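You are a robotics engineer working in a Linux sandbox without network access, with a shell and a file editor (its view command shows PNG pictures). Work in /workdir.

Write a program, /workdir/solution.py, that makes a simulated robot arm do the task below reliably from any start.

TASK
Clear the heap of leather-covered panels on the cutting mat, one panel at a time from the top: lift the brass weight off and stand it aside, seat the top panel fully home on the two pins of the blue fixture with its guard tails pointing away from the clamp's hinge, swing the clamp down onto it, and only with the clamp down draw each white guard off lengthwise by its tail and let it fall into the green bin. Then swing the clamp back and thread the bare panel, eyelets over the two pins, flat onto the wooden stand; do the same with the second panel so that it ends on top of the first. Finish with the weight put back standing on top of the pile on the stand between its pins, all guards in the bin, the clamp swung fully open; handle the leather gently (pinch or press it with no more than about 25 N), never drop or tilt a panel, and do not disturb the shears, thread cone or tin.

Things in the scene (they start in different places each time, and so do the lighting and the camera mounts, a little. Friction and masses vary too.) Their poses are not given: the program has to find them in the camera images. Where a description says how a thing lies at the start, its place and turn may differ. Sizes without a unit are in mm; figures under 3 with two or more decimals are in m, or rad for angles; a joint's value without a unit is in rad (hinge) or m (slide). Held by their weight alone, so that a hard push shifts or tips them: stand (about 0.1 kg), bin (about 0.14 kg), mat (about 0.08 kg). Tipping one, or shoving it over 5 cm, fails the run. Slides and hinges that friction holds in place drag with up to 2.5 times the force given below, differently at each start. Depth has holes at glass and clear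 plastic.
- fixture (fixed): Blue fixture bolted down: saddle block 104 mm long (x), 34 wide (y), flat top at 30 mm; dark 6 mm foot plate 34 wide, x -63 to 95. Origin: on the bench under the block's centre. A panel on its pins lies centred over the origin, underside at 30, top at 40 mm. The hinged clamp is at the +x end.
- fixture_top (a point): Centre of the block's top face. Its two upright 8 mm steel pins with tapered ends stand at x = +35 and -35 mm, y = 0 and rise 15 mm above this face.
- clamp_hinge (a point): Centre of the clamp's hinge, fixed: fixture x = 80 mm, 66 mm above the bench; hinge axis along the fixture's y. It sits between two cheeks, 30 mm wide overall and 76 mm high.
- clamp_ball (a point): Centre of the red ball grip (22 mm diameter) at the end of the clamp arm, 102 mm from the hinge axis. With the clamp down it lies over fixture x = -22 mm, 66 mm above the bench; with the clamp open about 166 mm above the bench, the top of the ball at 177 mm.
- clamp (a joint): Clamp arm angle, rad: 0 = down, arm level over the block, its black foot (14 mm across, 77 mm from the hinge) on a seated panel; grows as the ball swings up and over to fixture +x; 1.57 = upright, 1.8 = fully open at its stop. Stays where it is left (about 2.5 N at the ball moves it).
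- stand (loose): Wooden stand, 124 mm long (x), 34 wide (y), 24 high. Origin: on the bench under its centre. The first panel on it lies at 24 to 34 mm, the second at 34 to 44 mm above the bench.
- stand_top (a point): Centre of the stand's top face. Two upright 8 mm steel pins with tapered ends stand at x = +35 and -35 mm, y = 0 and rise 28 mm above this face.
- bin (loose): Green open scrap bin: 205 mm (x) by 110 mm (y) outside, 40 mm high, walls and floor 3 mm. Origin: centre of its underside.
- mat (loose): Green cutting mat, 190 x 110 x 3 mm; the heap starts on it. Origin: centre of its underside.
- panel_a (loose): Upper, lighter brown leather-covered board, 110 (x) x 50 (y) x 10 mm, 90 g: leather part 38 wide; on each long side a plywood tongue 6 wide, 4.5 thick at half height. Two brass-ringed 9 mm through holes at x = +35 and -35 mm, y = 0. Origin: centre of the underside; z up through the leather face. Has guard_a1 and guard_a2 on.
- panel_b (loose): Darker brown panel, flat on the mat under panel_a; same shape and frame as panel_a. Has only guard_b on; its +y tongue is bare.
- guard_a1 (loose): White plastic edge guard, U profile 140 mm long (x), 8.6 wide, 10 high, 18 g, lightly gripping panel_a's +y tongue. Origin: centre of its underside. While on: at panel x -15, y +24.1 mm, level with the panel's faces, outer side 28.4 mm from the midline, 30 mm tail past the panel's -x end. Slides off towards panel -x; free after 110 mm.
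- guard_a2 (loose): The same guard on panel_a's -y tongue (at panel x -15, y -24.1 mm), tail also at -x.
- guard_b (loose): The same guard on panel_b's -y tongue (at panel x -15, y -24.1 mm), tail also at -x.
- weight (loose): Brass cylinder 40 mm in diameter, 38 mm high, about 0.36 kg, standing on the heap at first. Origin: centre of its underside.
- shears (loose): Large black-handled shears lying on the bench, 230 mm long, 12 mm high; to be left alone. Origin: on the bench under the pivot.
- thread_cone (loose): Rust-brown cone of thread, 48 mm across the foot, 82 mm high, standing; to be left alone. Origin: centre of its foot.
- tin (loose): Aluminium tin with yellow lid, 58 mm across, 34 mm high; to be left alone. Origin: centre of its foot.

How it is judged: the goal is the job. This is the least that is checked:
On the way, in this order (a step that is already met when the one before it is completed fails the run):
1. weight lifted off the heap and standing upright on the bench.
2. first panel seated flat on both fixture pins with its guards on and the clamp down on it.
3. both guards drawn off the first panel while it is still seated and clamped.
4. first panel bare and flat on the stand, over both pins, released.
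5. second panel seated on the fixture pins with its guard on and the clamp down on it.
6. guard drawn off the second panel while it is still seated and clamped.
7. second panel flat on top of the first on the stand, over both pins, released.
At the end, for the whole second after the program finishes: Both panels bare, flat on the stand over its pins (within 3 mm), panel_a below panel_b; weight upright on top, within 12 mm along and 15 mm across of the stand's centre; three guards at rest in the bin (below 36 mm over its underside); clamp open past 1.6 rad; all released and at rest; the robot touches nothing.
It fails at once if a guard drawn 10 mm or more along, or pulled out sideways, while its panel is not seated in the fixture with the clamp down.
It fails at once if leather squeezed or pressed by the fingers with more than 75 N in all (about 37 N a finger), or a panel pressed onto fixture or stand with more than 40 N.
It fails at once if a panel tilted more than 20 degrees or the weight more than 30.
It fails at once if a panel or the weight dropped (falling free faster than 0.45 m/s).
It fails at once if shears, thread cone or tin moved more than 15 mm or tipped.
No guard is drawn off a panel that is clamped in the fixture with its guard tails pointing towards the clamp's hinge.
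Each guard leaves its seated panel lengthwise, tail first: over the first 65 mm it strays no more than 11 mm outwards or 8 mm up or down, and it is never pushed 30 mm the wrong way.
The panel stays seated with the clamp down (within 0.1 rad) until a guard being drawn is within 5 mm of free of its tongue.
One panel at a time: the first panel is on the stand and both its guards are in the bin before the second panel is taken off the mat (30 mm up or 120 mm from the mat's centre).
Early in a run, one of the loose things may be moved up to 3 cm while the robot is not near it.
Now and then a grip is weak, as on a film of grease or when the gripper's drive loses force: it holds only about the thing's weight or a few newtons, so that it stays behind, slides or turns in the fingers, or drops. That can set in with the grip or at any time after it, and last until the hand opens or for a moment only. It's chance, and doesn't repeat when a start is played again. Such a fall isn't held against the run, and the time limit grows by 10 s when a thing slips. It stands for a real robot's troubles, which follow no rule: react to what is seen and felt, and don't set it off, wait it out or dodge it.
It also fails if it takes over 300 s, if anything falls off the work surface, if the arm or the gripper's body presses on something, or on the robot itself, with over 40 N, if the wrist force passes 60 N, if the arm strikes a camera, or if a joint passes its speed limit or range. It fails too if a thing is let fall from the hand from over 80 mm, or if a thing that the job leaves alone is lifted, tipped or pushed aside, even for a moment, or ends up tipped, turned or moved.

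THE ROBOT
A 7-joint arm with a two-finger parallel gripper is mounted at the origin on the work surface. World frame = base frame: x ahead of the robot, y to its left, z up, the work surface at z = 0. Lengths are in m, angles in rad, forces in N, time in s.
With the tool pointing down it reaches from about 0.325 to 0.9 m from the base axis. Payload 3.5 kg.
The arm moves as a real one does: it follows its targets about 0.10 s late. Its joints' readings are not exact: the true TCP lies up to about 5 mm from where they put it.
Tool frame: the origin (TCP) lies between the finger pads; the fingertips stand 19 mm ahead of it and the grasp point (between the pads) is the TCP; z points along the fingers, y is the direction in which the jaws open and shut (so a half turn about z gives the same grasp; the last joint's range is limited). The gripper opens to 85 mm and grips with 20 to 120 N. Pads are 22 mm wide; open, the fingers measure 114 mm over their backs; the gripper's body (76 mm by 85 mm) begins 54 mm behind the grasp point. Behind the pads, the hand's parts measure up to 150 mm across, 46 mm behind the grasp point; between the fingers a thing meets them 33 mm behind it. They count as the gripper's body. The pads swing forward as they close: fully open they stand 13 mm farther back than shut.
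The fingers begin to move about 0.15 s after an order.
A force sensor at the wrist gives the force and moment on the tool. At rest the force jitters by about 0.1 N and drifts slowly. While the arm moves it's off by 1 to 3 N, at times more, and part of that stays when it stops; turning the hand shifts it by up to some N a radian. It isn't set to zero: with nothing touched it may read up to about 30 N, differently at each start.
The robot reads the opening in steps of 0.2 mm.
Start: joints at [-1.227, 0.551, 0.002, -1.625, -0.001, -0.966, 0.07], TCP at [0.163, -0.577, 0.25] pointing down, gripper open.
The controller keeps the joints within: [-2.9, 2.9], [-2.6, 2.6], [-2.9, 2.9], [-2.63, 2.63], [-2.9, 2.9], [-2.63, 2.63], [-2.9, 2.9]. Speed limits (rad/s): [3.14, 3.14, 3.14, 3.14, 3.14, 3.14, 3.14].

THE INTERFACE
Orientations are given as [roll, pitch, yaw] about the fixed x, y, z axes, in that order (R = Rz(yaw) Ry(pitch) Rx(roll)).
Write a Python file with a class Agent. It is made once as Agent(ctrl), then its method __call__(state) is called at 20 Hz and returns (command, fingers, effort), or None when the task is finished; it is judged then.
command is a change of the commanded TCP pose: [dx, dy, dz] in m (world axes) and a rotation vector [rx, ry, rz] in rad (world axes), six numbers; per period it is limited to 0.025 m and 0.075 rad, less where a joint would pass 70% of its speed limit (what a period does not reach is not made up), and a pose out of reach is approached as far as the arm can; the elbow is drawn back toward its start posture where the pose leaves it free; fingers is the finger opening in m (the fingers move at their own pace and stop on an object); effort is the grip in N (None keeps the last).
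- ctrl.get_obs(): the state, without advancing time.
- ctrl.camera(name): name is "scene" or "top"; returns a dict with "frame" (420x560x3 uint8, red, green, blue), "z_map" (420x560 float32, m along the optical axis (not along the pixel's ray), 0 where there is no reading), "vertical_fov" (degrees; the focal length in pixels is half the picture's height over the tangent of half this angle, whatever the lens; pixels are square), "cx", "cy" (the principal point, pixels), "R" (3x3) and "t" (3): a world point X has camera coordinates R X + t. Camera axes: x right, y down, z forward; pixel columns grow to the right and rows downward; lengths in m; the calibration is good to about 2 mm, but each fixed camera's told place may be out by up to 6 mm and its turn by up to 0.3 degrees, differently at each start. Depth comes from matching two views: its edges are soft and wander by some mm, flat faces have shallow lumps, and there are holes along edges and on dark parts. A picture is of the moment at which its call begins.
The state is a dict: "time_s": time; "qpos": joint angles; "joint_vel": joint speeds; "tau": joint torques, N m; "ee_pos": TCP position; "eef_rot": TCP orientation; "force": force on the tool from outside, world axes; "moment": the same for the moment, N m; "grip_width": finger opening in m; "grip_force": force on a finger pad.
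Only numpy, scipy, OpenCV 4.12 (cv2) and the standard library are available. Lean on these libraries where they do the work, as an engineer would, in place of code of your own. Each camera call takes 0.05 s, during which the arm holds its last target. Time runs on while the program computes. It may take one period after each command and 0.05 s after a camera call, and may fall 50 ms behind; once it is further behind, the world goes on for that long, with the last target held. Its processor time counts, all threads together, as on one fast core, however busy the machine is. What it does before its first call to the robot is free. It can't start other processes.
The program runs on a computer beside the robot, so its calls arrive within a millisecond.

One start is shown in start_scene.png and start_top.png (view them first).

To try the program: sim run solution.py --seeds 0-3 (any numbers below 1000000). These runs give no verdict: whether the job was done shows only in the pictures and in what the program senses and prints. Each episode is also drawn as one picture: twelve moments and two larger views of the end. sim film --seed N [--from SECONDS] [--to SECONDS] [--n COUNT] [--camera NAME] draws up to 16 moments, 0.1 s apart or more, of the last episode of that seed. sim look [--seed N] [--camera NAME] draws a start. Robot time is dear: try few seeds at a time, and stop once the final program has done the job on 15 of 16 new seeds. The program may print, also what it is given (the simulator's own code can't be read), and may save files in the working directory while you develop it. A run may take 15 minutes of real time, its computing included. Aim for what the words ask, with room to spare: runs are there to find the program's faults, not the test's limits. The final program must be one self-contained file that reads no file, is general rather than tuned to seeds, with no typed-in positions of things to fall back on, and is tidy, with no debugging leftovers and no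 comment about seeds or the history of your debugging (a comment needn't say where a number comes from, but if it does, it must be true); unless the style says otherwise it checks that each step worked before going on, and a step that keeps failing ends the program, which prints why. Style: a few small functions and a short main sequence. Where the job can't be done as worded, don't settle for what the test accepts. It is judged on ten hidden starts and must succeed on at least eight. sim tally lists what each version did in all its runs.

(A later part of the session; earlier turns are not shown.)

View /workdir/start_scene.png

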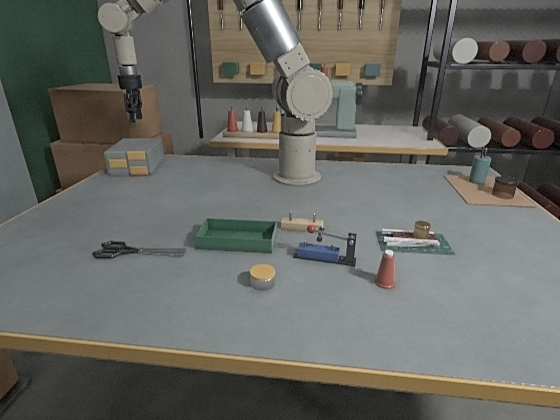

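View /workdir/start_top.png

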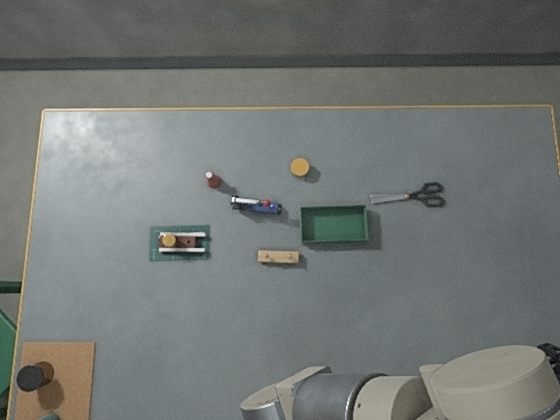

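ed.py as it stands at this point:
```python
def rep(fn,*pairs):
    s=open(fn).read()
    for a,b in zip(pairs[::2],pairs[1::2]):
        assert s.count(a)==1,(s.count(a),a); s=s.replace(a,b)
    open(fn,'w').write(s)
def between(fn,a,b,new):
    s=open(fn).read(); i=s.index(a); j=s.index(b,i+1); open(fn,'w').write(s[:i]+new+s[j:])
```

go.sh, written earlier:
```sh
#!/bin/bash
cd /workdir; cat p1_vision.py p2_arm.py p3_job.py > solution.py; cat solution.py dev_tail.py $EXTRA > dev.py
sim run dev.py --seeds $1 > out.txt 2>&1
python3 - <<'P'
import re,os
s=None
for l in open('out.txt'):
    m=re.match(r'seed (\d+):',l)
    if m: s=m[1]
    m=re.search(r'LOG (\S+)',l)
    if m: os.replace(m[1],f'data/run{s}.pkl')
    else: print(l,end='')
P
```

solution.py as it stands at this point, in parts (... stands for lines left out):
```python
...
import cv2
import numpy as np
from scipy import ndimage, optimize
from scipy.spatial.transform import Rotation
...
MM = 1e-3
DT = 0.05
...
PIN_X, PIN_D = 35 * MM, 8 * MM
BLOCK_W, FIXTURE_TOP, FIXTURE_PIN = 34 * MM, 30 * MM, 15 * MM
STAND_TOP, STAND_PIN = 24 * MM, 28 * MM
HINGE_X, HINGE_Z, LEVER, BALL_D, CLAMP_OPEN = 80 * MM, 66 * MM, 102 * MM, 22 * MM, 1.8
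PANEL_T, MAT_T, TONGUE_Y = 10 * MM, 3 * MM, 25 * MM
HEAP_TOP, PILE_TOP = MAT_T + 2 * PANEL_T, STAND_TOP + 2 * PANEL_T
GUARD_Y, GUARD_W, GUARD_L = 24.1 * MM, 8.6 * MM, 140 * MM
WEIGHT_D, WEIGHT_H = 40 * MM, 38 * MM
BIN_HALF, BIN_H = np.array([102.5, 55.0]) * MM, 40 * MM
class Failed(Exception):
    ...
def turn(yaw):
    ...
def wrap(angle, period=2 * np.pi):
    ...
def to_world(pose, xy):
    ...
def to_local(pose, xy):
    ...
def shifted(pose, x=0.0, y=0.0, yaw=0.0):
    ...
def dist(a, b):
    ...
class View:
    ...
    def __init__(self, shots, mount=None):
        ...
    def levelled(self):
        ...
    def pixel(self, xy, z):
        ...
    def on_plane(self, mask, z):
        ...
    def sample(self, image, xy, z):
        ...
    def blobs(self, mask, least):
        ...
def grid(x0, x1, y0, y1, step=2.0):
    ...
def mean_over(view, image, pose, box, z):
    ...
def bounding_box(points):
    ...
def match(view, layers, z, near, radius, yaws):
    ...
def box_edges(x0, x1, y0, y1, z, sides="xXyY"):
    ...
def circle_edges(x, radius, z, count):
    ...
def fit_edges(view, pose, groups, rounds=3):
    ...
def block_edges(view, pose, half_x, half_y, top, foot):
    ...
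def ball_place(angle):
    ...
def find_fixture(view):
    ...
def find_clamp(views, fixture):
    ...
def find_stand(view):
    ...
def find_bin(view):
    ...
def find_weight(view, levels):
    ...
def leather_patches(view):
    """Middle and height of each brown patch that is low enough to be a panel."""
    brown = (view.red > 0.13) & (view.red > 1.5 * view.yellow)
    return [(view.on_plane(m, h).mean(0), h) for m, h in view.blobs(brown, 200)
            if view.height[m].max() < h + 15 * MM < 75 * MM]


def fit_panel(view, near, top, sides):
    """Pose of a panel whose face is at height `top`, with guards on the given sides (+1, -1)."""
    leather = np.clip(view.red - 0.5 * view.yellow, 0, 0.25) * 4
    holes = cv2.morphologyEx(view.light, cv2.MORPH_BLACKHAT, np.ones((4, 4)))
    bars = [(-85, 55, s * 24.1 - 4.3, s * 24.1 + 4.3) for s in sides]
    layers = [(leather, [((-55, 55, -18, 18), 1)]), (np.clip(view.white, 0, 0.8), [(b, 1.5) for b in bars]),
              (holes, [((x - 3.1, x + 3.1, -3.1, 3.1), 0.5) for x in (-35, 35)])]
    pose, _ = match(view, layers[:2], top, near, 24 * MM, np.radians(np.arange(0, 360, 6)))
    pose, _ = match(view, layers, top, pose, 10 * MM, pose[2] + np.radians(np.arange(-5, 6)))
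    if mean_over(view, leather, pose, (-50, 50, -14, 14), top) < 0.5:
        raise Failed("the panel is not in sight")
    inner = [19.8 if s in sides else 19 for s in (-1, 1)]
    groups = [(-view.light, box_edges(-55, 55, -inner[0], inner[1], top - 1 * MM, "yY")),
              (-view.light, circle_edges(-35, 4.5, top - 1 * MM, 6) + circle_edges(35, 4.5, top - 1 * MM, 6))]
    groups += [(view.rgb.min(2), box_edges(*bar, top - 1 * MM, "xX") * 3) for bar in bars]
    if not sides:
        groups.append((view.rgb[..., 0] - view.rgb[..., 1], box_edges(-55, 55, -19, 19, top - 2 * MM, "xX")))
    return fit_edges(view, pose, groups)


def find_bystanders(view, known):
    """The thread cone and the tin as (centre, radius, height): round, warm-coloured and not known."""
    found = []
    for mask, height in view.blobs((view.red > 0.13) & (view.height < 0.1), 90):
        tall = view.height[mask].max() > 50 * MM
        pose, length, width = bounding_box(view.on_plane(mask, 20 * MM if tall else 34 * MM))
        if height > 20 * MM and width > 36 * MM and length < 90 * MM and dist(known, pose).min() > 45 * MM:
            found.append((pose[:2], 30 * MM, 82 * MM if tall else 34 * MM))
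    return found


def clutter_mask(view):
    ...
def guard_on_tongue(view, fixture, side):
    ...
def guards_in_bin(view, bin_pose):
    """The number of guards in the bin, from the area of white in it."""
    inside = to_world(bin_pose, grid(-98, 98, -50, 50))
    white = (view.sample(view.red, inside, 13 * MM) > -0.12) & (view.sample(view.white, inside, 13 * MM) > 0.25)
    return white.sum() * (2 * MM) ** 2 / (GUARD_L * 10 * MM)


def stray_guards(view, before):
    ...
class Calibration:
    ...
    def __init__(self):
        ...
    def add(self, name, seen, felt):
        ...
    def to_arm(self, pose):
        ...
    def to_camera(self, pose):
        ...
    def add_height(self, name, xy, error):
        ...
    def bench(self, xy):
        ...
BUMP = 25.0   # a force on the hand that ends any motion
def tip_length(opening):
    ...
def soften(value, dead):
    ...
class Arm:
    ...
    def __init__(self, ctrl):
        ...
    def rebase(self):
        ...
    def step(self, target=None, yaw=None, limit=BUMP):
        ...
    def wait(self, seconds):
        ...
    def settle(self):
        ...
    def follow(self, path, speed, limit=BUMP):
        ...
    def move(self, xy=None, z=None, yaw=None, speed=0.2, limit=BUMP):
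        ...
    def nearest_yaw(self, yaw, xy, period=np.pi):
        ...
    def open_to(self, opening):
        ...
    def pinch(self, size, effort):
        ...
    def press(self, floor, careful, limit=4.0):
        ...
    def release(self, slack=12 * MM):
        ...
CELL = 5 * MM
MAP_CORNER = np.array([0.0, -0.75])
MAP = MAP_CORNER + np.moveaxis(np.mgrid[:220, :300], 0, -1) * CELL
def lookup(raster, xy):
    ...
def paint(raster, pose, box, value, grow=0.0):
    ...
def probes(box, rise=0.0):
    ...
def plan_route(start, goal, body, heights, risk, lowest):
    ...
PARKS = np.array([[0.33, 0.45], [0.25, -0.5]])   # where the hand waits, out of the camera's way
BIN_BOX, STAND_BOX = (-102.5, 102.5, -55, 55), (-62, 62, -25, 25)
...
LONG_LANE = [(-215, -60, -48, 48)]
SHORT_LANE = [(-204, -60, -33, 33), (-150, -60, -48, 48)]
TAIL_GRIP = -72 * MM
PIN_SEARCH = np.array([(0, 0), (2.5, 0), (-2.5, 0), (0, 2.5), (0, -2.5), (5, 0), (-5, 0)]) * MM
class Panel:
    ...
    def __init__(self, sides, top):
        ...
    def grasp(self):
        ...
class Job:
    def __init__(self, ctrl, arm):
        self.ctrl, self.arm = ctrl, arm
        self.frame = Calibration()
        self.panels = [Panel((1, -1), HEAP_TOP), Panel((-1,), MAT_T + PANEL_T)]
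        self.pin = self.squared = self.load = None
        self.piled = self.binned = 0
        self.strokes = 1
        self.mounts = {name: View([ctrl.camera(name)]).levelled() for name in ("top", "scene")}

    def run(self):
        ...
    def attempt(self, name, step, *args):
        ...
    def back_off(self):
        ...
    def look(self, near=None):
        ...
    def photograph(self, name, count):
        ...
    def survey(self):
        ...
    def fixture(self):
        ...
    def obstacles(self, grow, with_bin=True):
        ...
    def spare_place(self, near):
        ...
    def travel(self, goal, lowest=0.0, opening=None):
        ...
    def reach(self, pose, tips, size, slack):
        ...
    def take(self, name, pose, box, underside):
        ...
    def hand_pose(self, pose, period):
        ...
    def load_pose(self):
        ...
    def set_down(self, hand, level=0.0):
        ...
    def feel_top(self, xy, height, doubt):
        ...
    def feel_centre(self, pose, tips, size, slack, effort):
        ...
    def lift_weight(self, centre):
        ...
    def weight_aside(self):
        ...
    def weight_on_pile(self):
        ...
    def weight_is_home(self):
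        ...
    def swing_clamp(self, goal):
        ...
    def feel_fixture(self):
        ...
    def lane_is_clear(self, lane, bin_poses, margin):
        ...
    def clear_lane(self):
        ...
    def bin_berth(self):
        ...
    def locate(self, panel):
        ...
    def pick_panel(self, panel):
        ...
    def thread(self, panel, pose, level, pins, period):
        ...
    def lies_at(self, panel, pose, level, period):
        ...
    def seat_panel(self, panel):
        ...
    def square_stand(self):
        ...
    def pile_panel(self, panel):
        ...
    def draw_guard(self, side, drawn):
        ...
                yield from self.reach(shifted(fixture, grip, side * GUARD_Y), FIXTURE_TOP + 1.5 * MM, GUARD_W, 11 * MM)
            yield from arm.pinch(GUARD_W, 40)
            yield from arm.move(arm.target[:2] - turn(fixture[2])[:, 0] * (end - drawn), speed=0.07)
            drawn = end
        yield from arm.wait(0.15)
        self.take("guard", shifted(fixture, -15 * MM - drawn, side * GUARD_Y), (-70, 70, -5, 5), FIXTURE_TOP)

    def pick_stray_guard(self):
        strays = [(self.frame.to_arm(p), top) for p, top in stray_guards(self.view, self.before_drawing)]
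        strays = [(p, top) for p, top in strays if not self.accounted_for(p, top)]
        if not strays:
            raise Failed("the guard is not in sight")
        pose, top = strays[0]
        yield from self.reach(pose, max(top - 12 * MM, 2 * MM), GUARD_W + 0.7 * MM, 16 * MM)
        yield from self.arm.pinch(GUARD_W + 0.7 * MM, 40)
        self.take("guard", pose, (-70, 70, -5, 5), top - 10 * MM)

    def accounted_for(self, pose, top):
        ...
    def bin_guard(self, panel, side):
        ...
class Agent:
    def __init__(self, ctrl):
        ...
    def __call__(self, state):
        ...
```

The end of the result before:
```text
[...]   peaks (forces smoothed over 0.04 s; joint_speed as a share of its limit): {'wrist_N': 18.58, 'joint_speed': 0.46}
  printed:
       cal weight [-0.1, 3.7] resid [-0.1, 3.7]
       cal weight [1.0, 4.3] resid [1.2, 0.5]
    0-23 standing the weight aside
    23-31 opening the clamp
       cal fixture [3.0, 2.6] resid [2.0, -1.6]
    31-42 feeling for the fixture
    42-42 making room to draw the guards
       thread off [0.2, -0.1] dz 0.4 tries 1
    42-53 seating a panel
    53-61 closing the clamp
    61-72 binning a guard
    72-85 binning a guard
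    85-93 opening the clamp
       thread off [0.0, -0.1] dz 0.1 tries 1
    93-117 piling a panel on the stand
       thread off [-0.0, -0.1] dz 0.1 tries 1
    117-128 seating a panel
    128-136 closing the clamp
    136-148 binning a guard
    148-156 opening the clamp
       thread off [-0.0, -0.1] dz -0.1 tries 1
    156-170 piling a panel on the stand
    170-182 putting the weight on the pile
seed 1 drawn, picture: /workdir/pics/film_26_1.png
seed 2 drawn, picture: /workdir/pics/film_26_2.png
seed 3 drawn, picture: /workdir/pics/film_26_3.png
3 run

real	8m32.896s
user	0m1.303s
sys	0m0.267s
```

```bash
cd /workdir; cat > t6.py <<'E'
from solution import *
import pickle,sys
r=[]
for seed in (0,1,2,3):
    log,views=pickle.load(open(f'data/run{seed}.pkl','rb'))
    st=find_stand(View(views[6][0]))
    vs=[s for s,t in views[::2] if t.startswith('piling')]
    row=[]
    for s,top in zip((vs[0],vs[1],vs[-1]),(.034,.034,.044)):
        v=View(s); f=fit_panel(v,st[:2],top,()); print(seed,(to_local(st,f[:2])/MM).round(1),np.degrees(wrap(f[2]-st[2],np.pi)).round(1),[((to_local(st,c)/MM).round(),round(h*1e3)) for c,h in leather_patches(v)])
        p=np.clip(v.sample(v.rgb*130,to_world(st,grid(-90,90,-45,45,.33)),top),0,255).astype(np.uint8)[...,::-1].copy()
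        q=(to_local(st,to_world(f,np.array([(-55,-19),(55,-19),(55,19),(-55,19)])*MM))/MM+[90,45])/.33
        cv2.polylines(p,[q.astype(np.int32)],True,(0,255,0)); row.append(p)
    r.append(np.hstack(row))
    print([round(guards_in_bin(View(s),find_bin(View(s))),2) for s,t in views[::2] if t.startswith('binning')])
cv2.imwrite('a.png',np.vstack(r))
E
python3 t6.py
```

View /workdir/a.png

```text
0 [-1.6  0.1] -0.4 [(array([ 3., -0.]), 35), (array([465.,   5.]), 13)]
0 [-5.  -0.6] -0.7 [(array([ 5., -0.]), 44)]
0 [-2.2  0.1] -0.7 [(array([ 5., -0.]), 44)]
[np.float64(1.3), np.float64(2.47), np.float64(3.73)]
1 [-10.2   0.8] -1.3 [(array([-1.,  1.]), 33), (array([626., -10.]), 14)]
1 [-10.3   0.8] -1.1 [(array([-0.,  1.]), 34), (array([626., -10.]), 14)]
1 [-8.1  0.9] -0.1 [(array([2., 1.]), 43)]
[np.float64(1.07), np.float64(2.47), np.float64(3.29)]
2 [-9.4  0.8] -0.7 [(array([-2.,  1.]), 34), (array([430., -14.]), 13)]
2 [-10.    0.8] -0.6 [(array([-1.,  1.]), 33), (array([431., -14.]), 12)]
2 [-2.3  1. ] -0.3 [(array([1., 1.]), 43)]
[np.float64(1.12), np.float64(2.21), np.float64(3.19)]
3 [-9.4  0.4] 0.1 [(array([-2., -0.]), 34), (array([467., 152.]), 15)]
3 [-3.8 -0.8] -0.0 [(array([0., 0.]), 44)]
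3 [-1.2  0.6] -0.1 [(array([0., 0.]), 44)]
[np.float64(1.12), np.float64(2.54), np.float64(3.55)]
```

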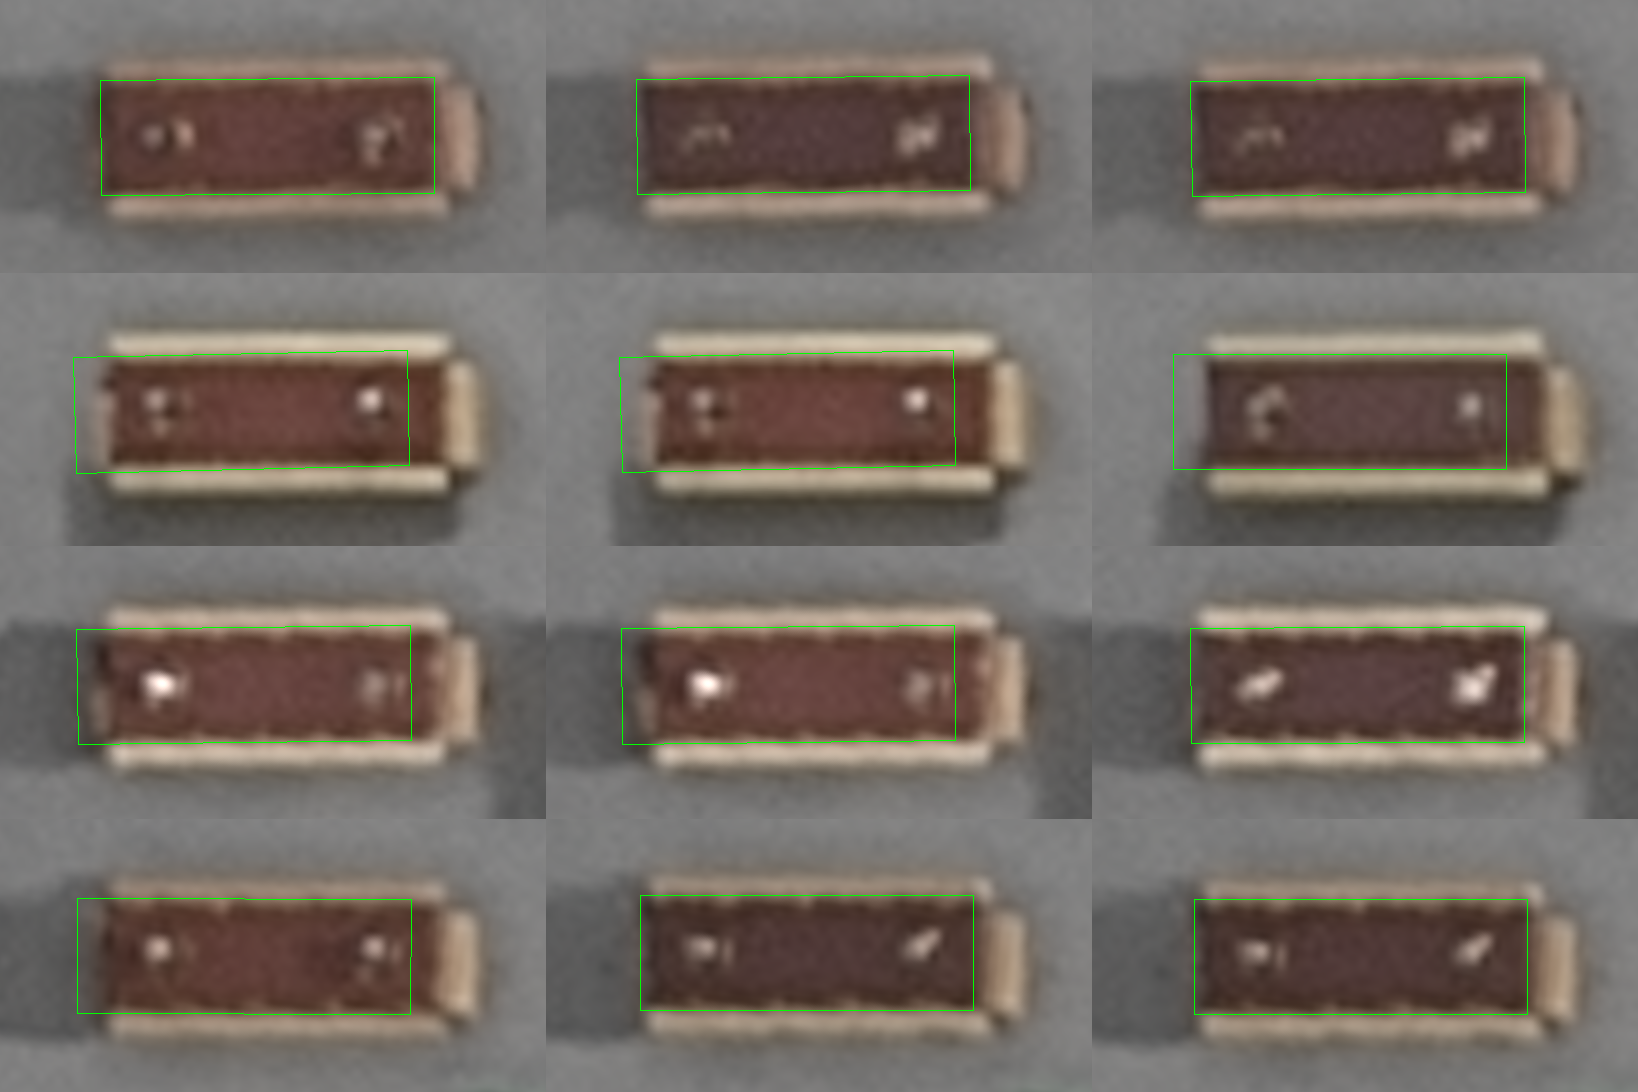

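```bash
cd /workdir; python3 - <<'E'
from ed import *
between('p1_vision.py','def fit_panel','def find_bystanders','''def fit_panel(view, near, top, sides):
    """Pose of a panel whose face is at height `top`, with guards on the given sides (+1, -1)."""
    leather = np.clip(view.red - 0.5 * view.yellow, 0, 0.25) * 4
    wood = cv2.morphologyEx(view.rgb[..., 0], cv2.MORPH_TOPHAT, np.ones((5, 5)))
    guards = [(-85, 55, s * 24.1 - 4.3, s * 24.1 + 4.3) for s in sides]
    tongues = [(-55, 55, s * 22 - 3, s * 22 + 3) for s in (1, -1) if s not in sides]
    layers = [(leather, [((-55, 55, -18, 18), 1)]),
              (np.clip(view.white, 0, 0.8), [(box, 1.5) for box in guards]),
              (np.clip(wood, 0, 0.5), [(box, 1.5) for box in tongues])]
    pose, _ = match(view, layers, top, near, 24 * MM, np.radians(np.arange(0, 360, 6)))
    inner = [19.8 if s in sides else 19 for s in (-1, 1)]
    groups = [(-view.light, box_edges(-55, 55, -inner[0], inner[1], top - 1 * MM, "yY"))]
    groups += [(view.rgb.min(2), box_edges(*box, top - 1 * MM, "xX") * 3) for box in guards]
    groups += [(view.rgb[..., 0], box_edges(*box, top - 3 * MM, "xX") * 2) for box in tongues]
    if not tongues:   # the eyelets tell the upper panel from the one that shows beneath it
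        holes = cv2.morphologyEx(view.light, cv2.MORPH_BLACKHAT, np.ones((5, 5)))
        layers.append((holes, [((x - 3.1, x + 3.1, -3.1, 3.1), 0.4) for x in (-35, 35)]))
    pose, _ = match(view, layers, top, pose, 10 * MM, pose[2] + np.radians(np.arange(-5, 6)))
    if mean_over(view, leather, pose, (-50, 50, -14, 14), top) < 0.4:
        raise Failed("the panel is not in sight")
    return fit_edges(view, pose, groups)


''')
rep('p1_vision.py','''"""The number of guards in the bin, from the area of white in it."""''','''"""Roughly the number of guards in the bin, from the area of white in it."""''','(GUARD_L * 10 * MM)','(GUARD_L * 11.5 * MM)')
between('p3_job.py','    def pick_stray_guard','class Agent','''    def lost_guards(self):
        """Guards in sight that are neither in the bin nor on the panel, as (pose, top)."""
        lost = []
        for seen, top in stray_guards(self.view, self.before_drawing):
            pose = self.frame.to_arm(seen)
            ends = to_local(self.bin, to_world(pose, [(-65 * MM, 0), (65 * MM, 0)]))
            x, y = to_local(self.fixture, pose[:2])
            if (abs(ends) > BIN_HALF).any() and not (-30 * MM < x < 60 * MM and abs(y) < 32 * MM):
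                lost.append((pose, top))
        return lost

    def pick_up_guard(self, pose, top):
        """Pick up a fallen guard where there is most room for the fingers."""
        own = np.zeros(MAP.shape[:2])
        paint(own, pose, (-70, 70, -5, 5), 1, 7 * MM)
        room = ndimage.distance_transform_edt(~self.clutter | (own > 0)) * CELL
        along = np.linspace(-55, 55, 23) * MM
        space = np.minimum(lookup(room, to_world(pose, np.c_[along, 0 * along])), 40 * MM)
        grip = shifted(pose, along[np.argmax(space - 0.05 * abs(along))])
        yield from self.reach(grip, max(top - 12 * MM, 2.5 * MM), GUARD_W + 1 * MM, 16 * MM)
        yield from self.arm.pinch(GUARD_W + 1 * MM, 40)
        self.take("guard", pose, (-70, 70, -5, 5), top - 10 * MM)

    def bin_guard(self, panel, side):
        arm = self.arm
        drawn = guard_on_tongue(self.view, self.fixture_seen, side) if self.again else 0.0
        if drawn is not None:
            yield from self.draw_guard(side, drawn)
        elif self.lost_guards():
            yield from self.pick_up_guard(*self.lost_guards()[0])
        if self.load:
            place = shifted(self.bin, 0, (self.binned - 1) * 22 * MM * np.sign(np.sin(self.bin[2])))
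            yield from self.travel(self.hand_pose(place, np.pi))
            z = self.frame.bench(place) + 15 * MM + self.load["below"]
            yield from arm.move(z=z + 15 * MM, speed=0.1)
            yield from arm.move(z=z, speed=0.04)
            self.load = None
            yield from arm.release(8 * MM)
            yield from self.look()
        white = guards_in_bin(self.view, self.bin_seen)
        if white < self.white_in_bin + 0.4:
            raise Failed("the guard is not in the bin")
        self.white_in_bin, self.binned = white, self.binned + 1
        panel.sides = tuple(s for s in panel.sides if s != side)


''')
rep('p3_job.py','self.piled = self.binned = 0','self.piled = self.binned = self.white_in_bin = 0')
E
cat p1_vision.py p2_arm.py p3_job.py > solution.py; python3 t6.py | cut -c1-60
cat > t7.py <<'E'
from solution import *
import pickle,sys
r=[]
for seed in sys.argv[1:]:
    log,views=pickle.load(open(f'data/run{seed}.pkl','rb'))
    print('min grip force while held',min(l['grip_force'] for l in log if l['held']))
    w=find_weight(View(views[0][0]),[.023])[0]
    row=[]
    for s,top,sides in (([s for s,t in views[::2] if t.startswith('feeling')][-1],.023,(1,-1)),([s for s,t in views[::2] if t.startswith('piling')][0],.013,(-1,))):
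        v=View(s); c=min(leather_patches(v),key=lambda p:dist(p[0],w))[0]; f=fit_panel(v,c,top,sides); print(seed,f.round(4))
        p=np.clip(v.sample(v.rgb*130,to_world(f,grid(-100,70,-40,40,.4)),top),0,255).astype(np.uint8)[...,::-1].copy()
        q=lambda x,y:(int((x+100)/.4),int((y+40)/.4))
        cv2.rectangle(p,q(-85,-28.4),q(55,28.4),(0,0,255))
        for x in(-35,35): cv2.circle(p,q(x,0),22,(0,255,0))
        r.append(p)
cv2.imwrite('a.png',np.vstack([np.hstack(r[i:i+4]) for i in range(0,len(r),4)]))
E
python3 t7.py 0 1 2 3; time ./go.sh 14,30,32
```

View /workdir/a.png

```text
0 [1.8 0. ] -0.3 [(array([ 3., -0.]), 35), (array([465.,   5
0 [ 0.4 -0.7] -0.1 [(array([ 5., -0.]), 44)]
0 [2. 0.] -0.0 [(array([ 5., -0.]), 44)]
[np.float64(1.13), np.float64(2.14), np.float64(3.24)]
1 [ 1.6 -0. ] -0.0 [(array([-1.,  1.]), 33), (array([626., -
1 [ 1.6 -0. ] -0.0 [(array([-0.,  1.]), 34), (array([626., -
1 [3.2 0.9] -0.2 [(array([2., 1.]), 43)]
[np.float64(0.93), np.float64(2.15), np.float64(2.86)]
2 [0.7 0.7] 0.2 [(array([-2.,  1.]), 34), (array([430., -14.
2 [0.8 0.8] 0.3 [(array([-1.,  1.]), 33), (array([431., -14.
2 [3.8 1. ] 0.5 [(array([1., 1.]), 43)]
[np.float64(0.97), np.float64(1.92), np.float64(2.78)]
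3 [0.7 0.5] 0.5 [(array([-2., -0.]), 34), (array([467., 152.
3 [ 0.2 -1. ] 0.2 [(array([0., 0.]), 44)]
3 [1.9 0.4] 0.2 [(array([0., 0.]), 44)]
[np.float64(0.97), np.float64(2.21), np.float64(3.09)]
min grip force while held 21.04280322790146
0 [0.4338 0.2245 1.2523]
0 [0.4398 0.2271 1.175 ]
min grip force while held 20.845020711421967
1 [0.5655 0.2947 1.0673]
1 [0.5629 0.2899 1.2027]
min grip force while held 20.735881626605988
2 [0.4963 0.2207 1.1978]
2 [0.4931 0.2116 1.3717]
min grip force while held 21.013773679733276
3 [0.4284 0.2256 1.3066]
3 [0.4264 0.2233 1.4987]
seed 14: ran (209.14 s, 1.19 s of it while the program computed)
  peaks (forces smoothed over 0.04 s; joint_speed as a share of its limit): {'wrist_N': 17.77, 'joint_speed': 0.5}
  printed:
       cal weight [4.7, -0.8] resid [4.7, -0.8]
       cal weight [6.1, -1.0] resid [1.4, -0.2]
    0-24 standing the weight aside
    24-31 opening the clamp
       cal fixture [5.7, -3.0] resid [-0.4, -2.0]
    31-43 feeling for the fixture
    43-56 making room to draw the guards
       thread off [0.9, -0.2] dz 0.2 tries 1
    56-67 seating a panel
    67-76 closing the clamp
    80 s, binning a guard: it slipped out of the fingers
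    76-95 binning a guard
    100 s, binning a guard: it slipped out of the fingers
    95-115 binning a guard
    115-124 opening the clamp
       thread off [0.0, -0.1] dz -0.0 tries 1
    124-146 piling a panel on the stand
       thread off [0.2, -0.0] dz -0.0 tries 1
    146-156 seating a panel
    156-165 closing the clamp
    165-176 binning a guard
    176-184 opening the clamp
       thread off [-0.0, -0.1] dz -0.2 tries 1
    184-196 piling a panel on the stand
    196-208 putting the weight on the pile
seed 30: ran (237.03 s, 1.48 s of it while the program computed)
  peaks (forces smoothed over 0.04 s; joint_speed as a share of its limit): {'wrist_N': 18.54, 'joint_speed': 0.5}
  printed:
       cal weight [5.6, 3.9] resid [5.6, 3.9]
       cal weight [5.6, 5.5] resid [0.1, 1.6]
    0-24 standing the weight aside
    24-32 opening the clamp
       cal fixture [5.5, 3.1] resid [-0.2, -2.4]
    32-44 feeling for the fixture
    44-56 making room to draw the guards
    83 s, seating a panel: the eyelets did not find the pins
       thread off [1.2, -0.1] dz -0.2 tries 1
    56-111 seating a panel
    111-119 closing the clamp
    119-132 binning a guard
    132-144 binning a guard
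    144-152 opening the clamp
       thread off [-0.0, -0.1] dz -0.2 tries 1
    152-174 piling a panel on the stand
       thread off [-0.1, -0.1] dz 0.2 tries 1
    174-185 seating a panel
    185-193 closing the clamp
    193-204 binning a guard
    204-212 opening the clamp
       thread off [0.0, -0.1] dz -0.2 tries 1
    212-224 piling a panel on the stand
    224-236 putting the weight on the pile
seed 32: ran (195.15 s, 1.2 s of it while the program computed)
  peaks (forces smoothed over 0.04 s; joint_speed as a share of its limit): {'wrist_N': 16.57, 'joint_speed': 0.42}
  printed:
       cal weight [0.8, -0.4] resid [0.8, -0.4]
       cal weight [2.7, -2.8] resid [1.9, -2.4]
    0-23 standing the weight aside
    23-29 opening the clamp
       cal fixture [3.0, -4.2] resid [0.3, -1.4]
    29-40 feeling for the fixture
    40-53 making room to draw the guards
       thread off [-1.5, 0.0] dz 0.2 tries 1
    53-65 seating a panel
    65-74 closing the clamp
    74-85 binning a guard
    85-96 binning a guard
    96-104 opening the clamp
       thread off [0.0, -0.0] dz -0.4 tries 1
    104-127 piling a panel on the stand
       thread off [-2.5, 0.0] dz -0.1 tries 3
    127-141 seating a panel
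    141-149 closing the clamp
    149-162 binning a guard
    162-170 opening the clamp
       thread off [-0.0, -0.1] dz -0.2 tries 1
    170-182 piling a panel on the stand
    182-194 putting the weight on the pile
seed 14 drawn, picture: /workdir/pics/film_29_14.png
seed 30 drawn, picture: /workdir/pics/film_29_30.png
seed 32 drawn, picture: /workdir/pics/film_29_32.png
3 run

real	7m6.881s
user	0m1.046s
sys	0m0.200s
```

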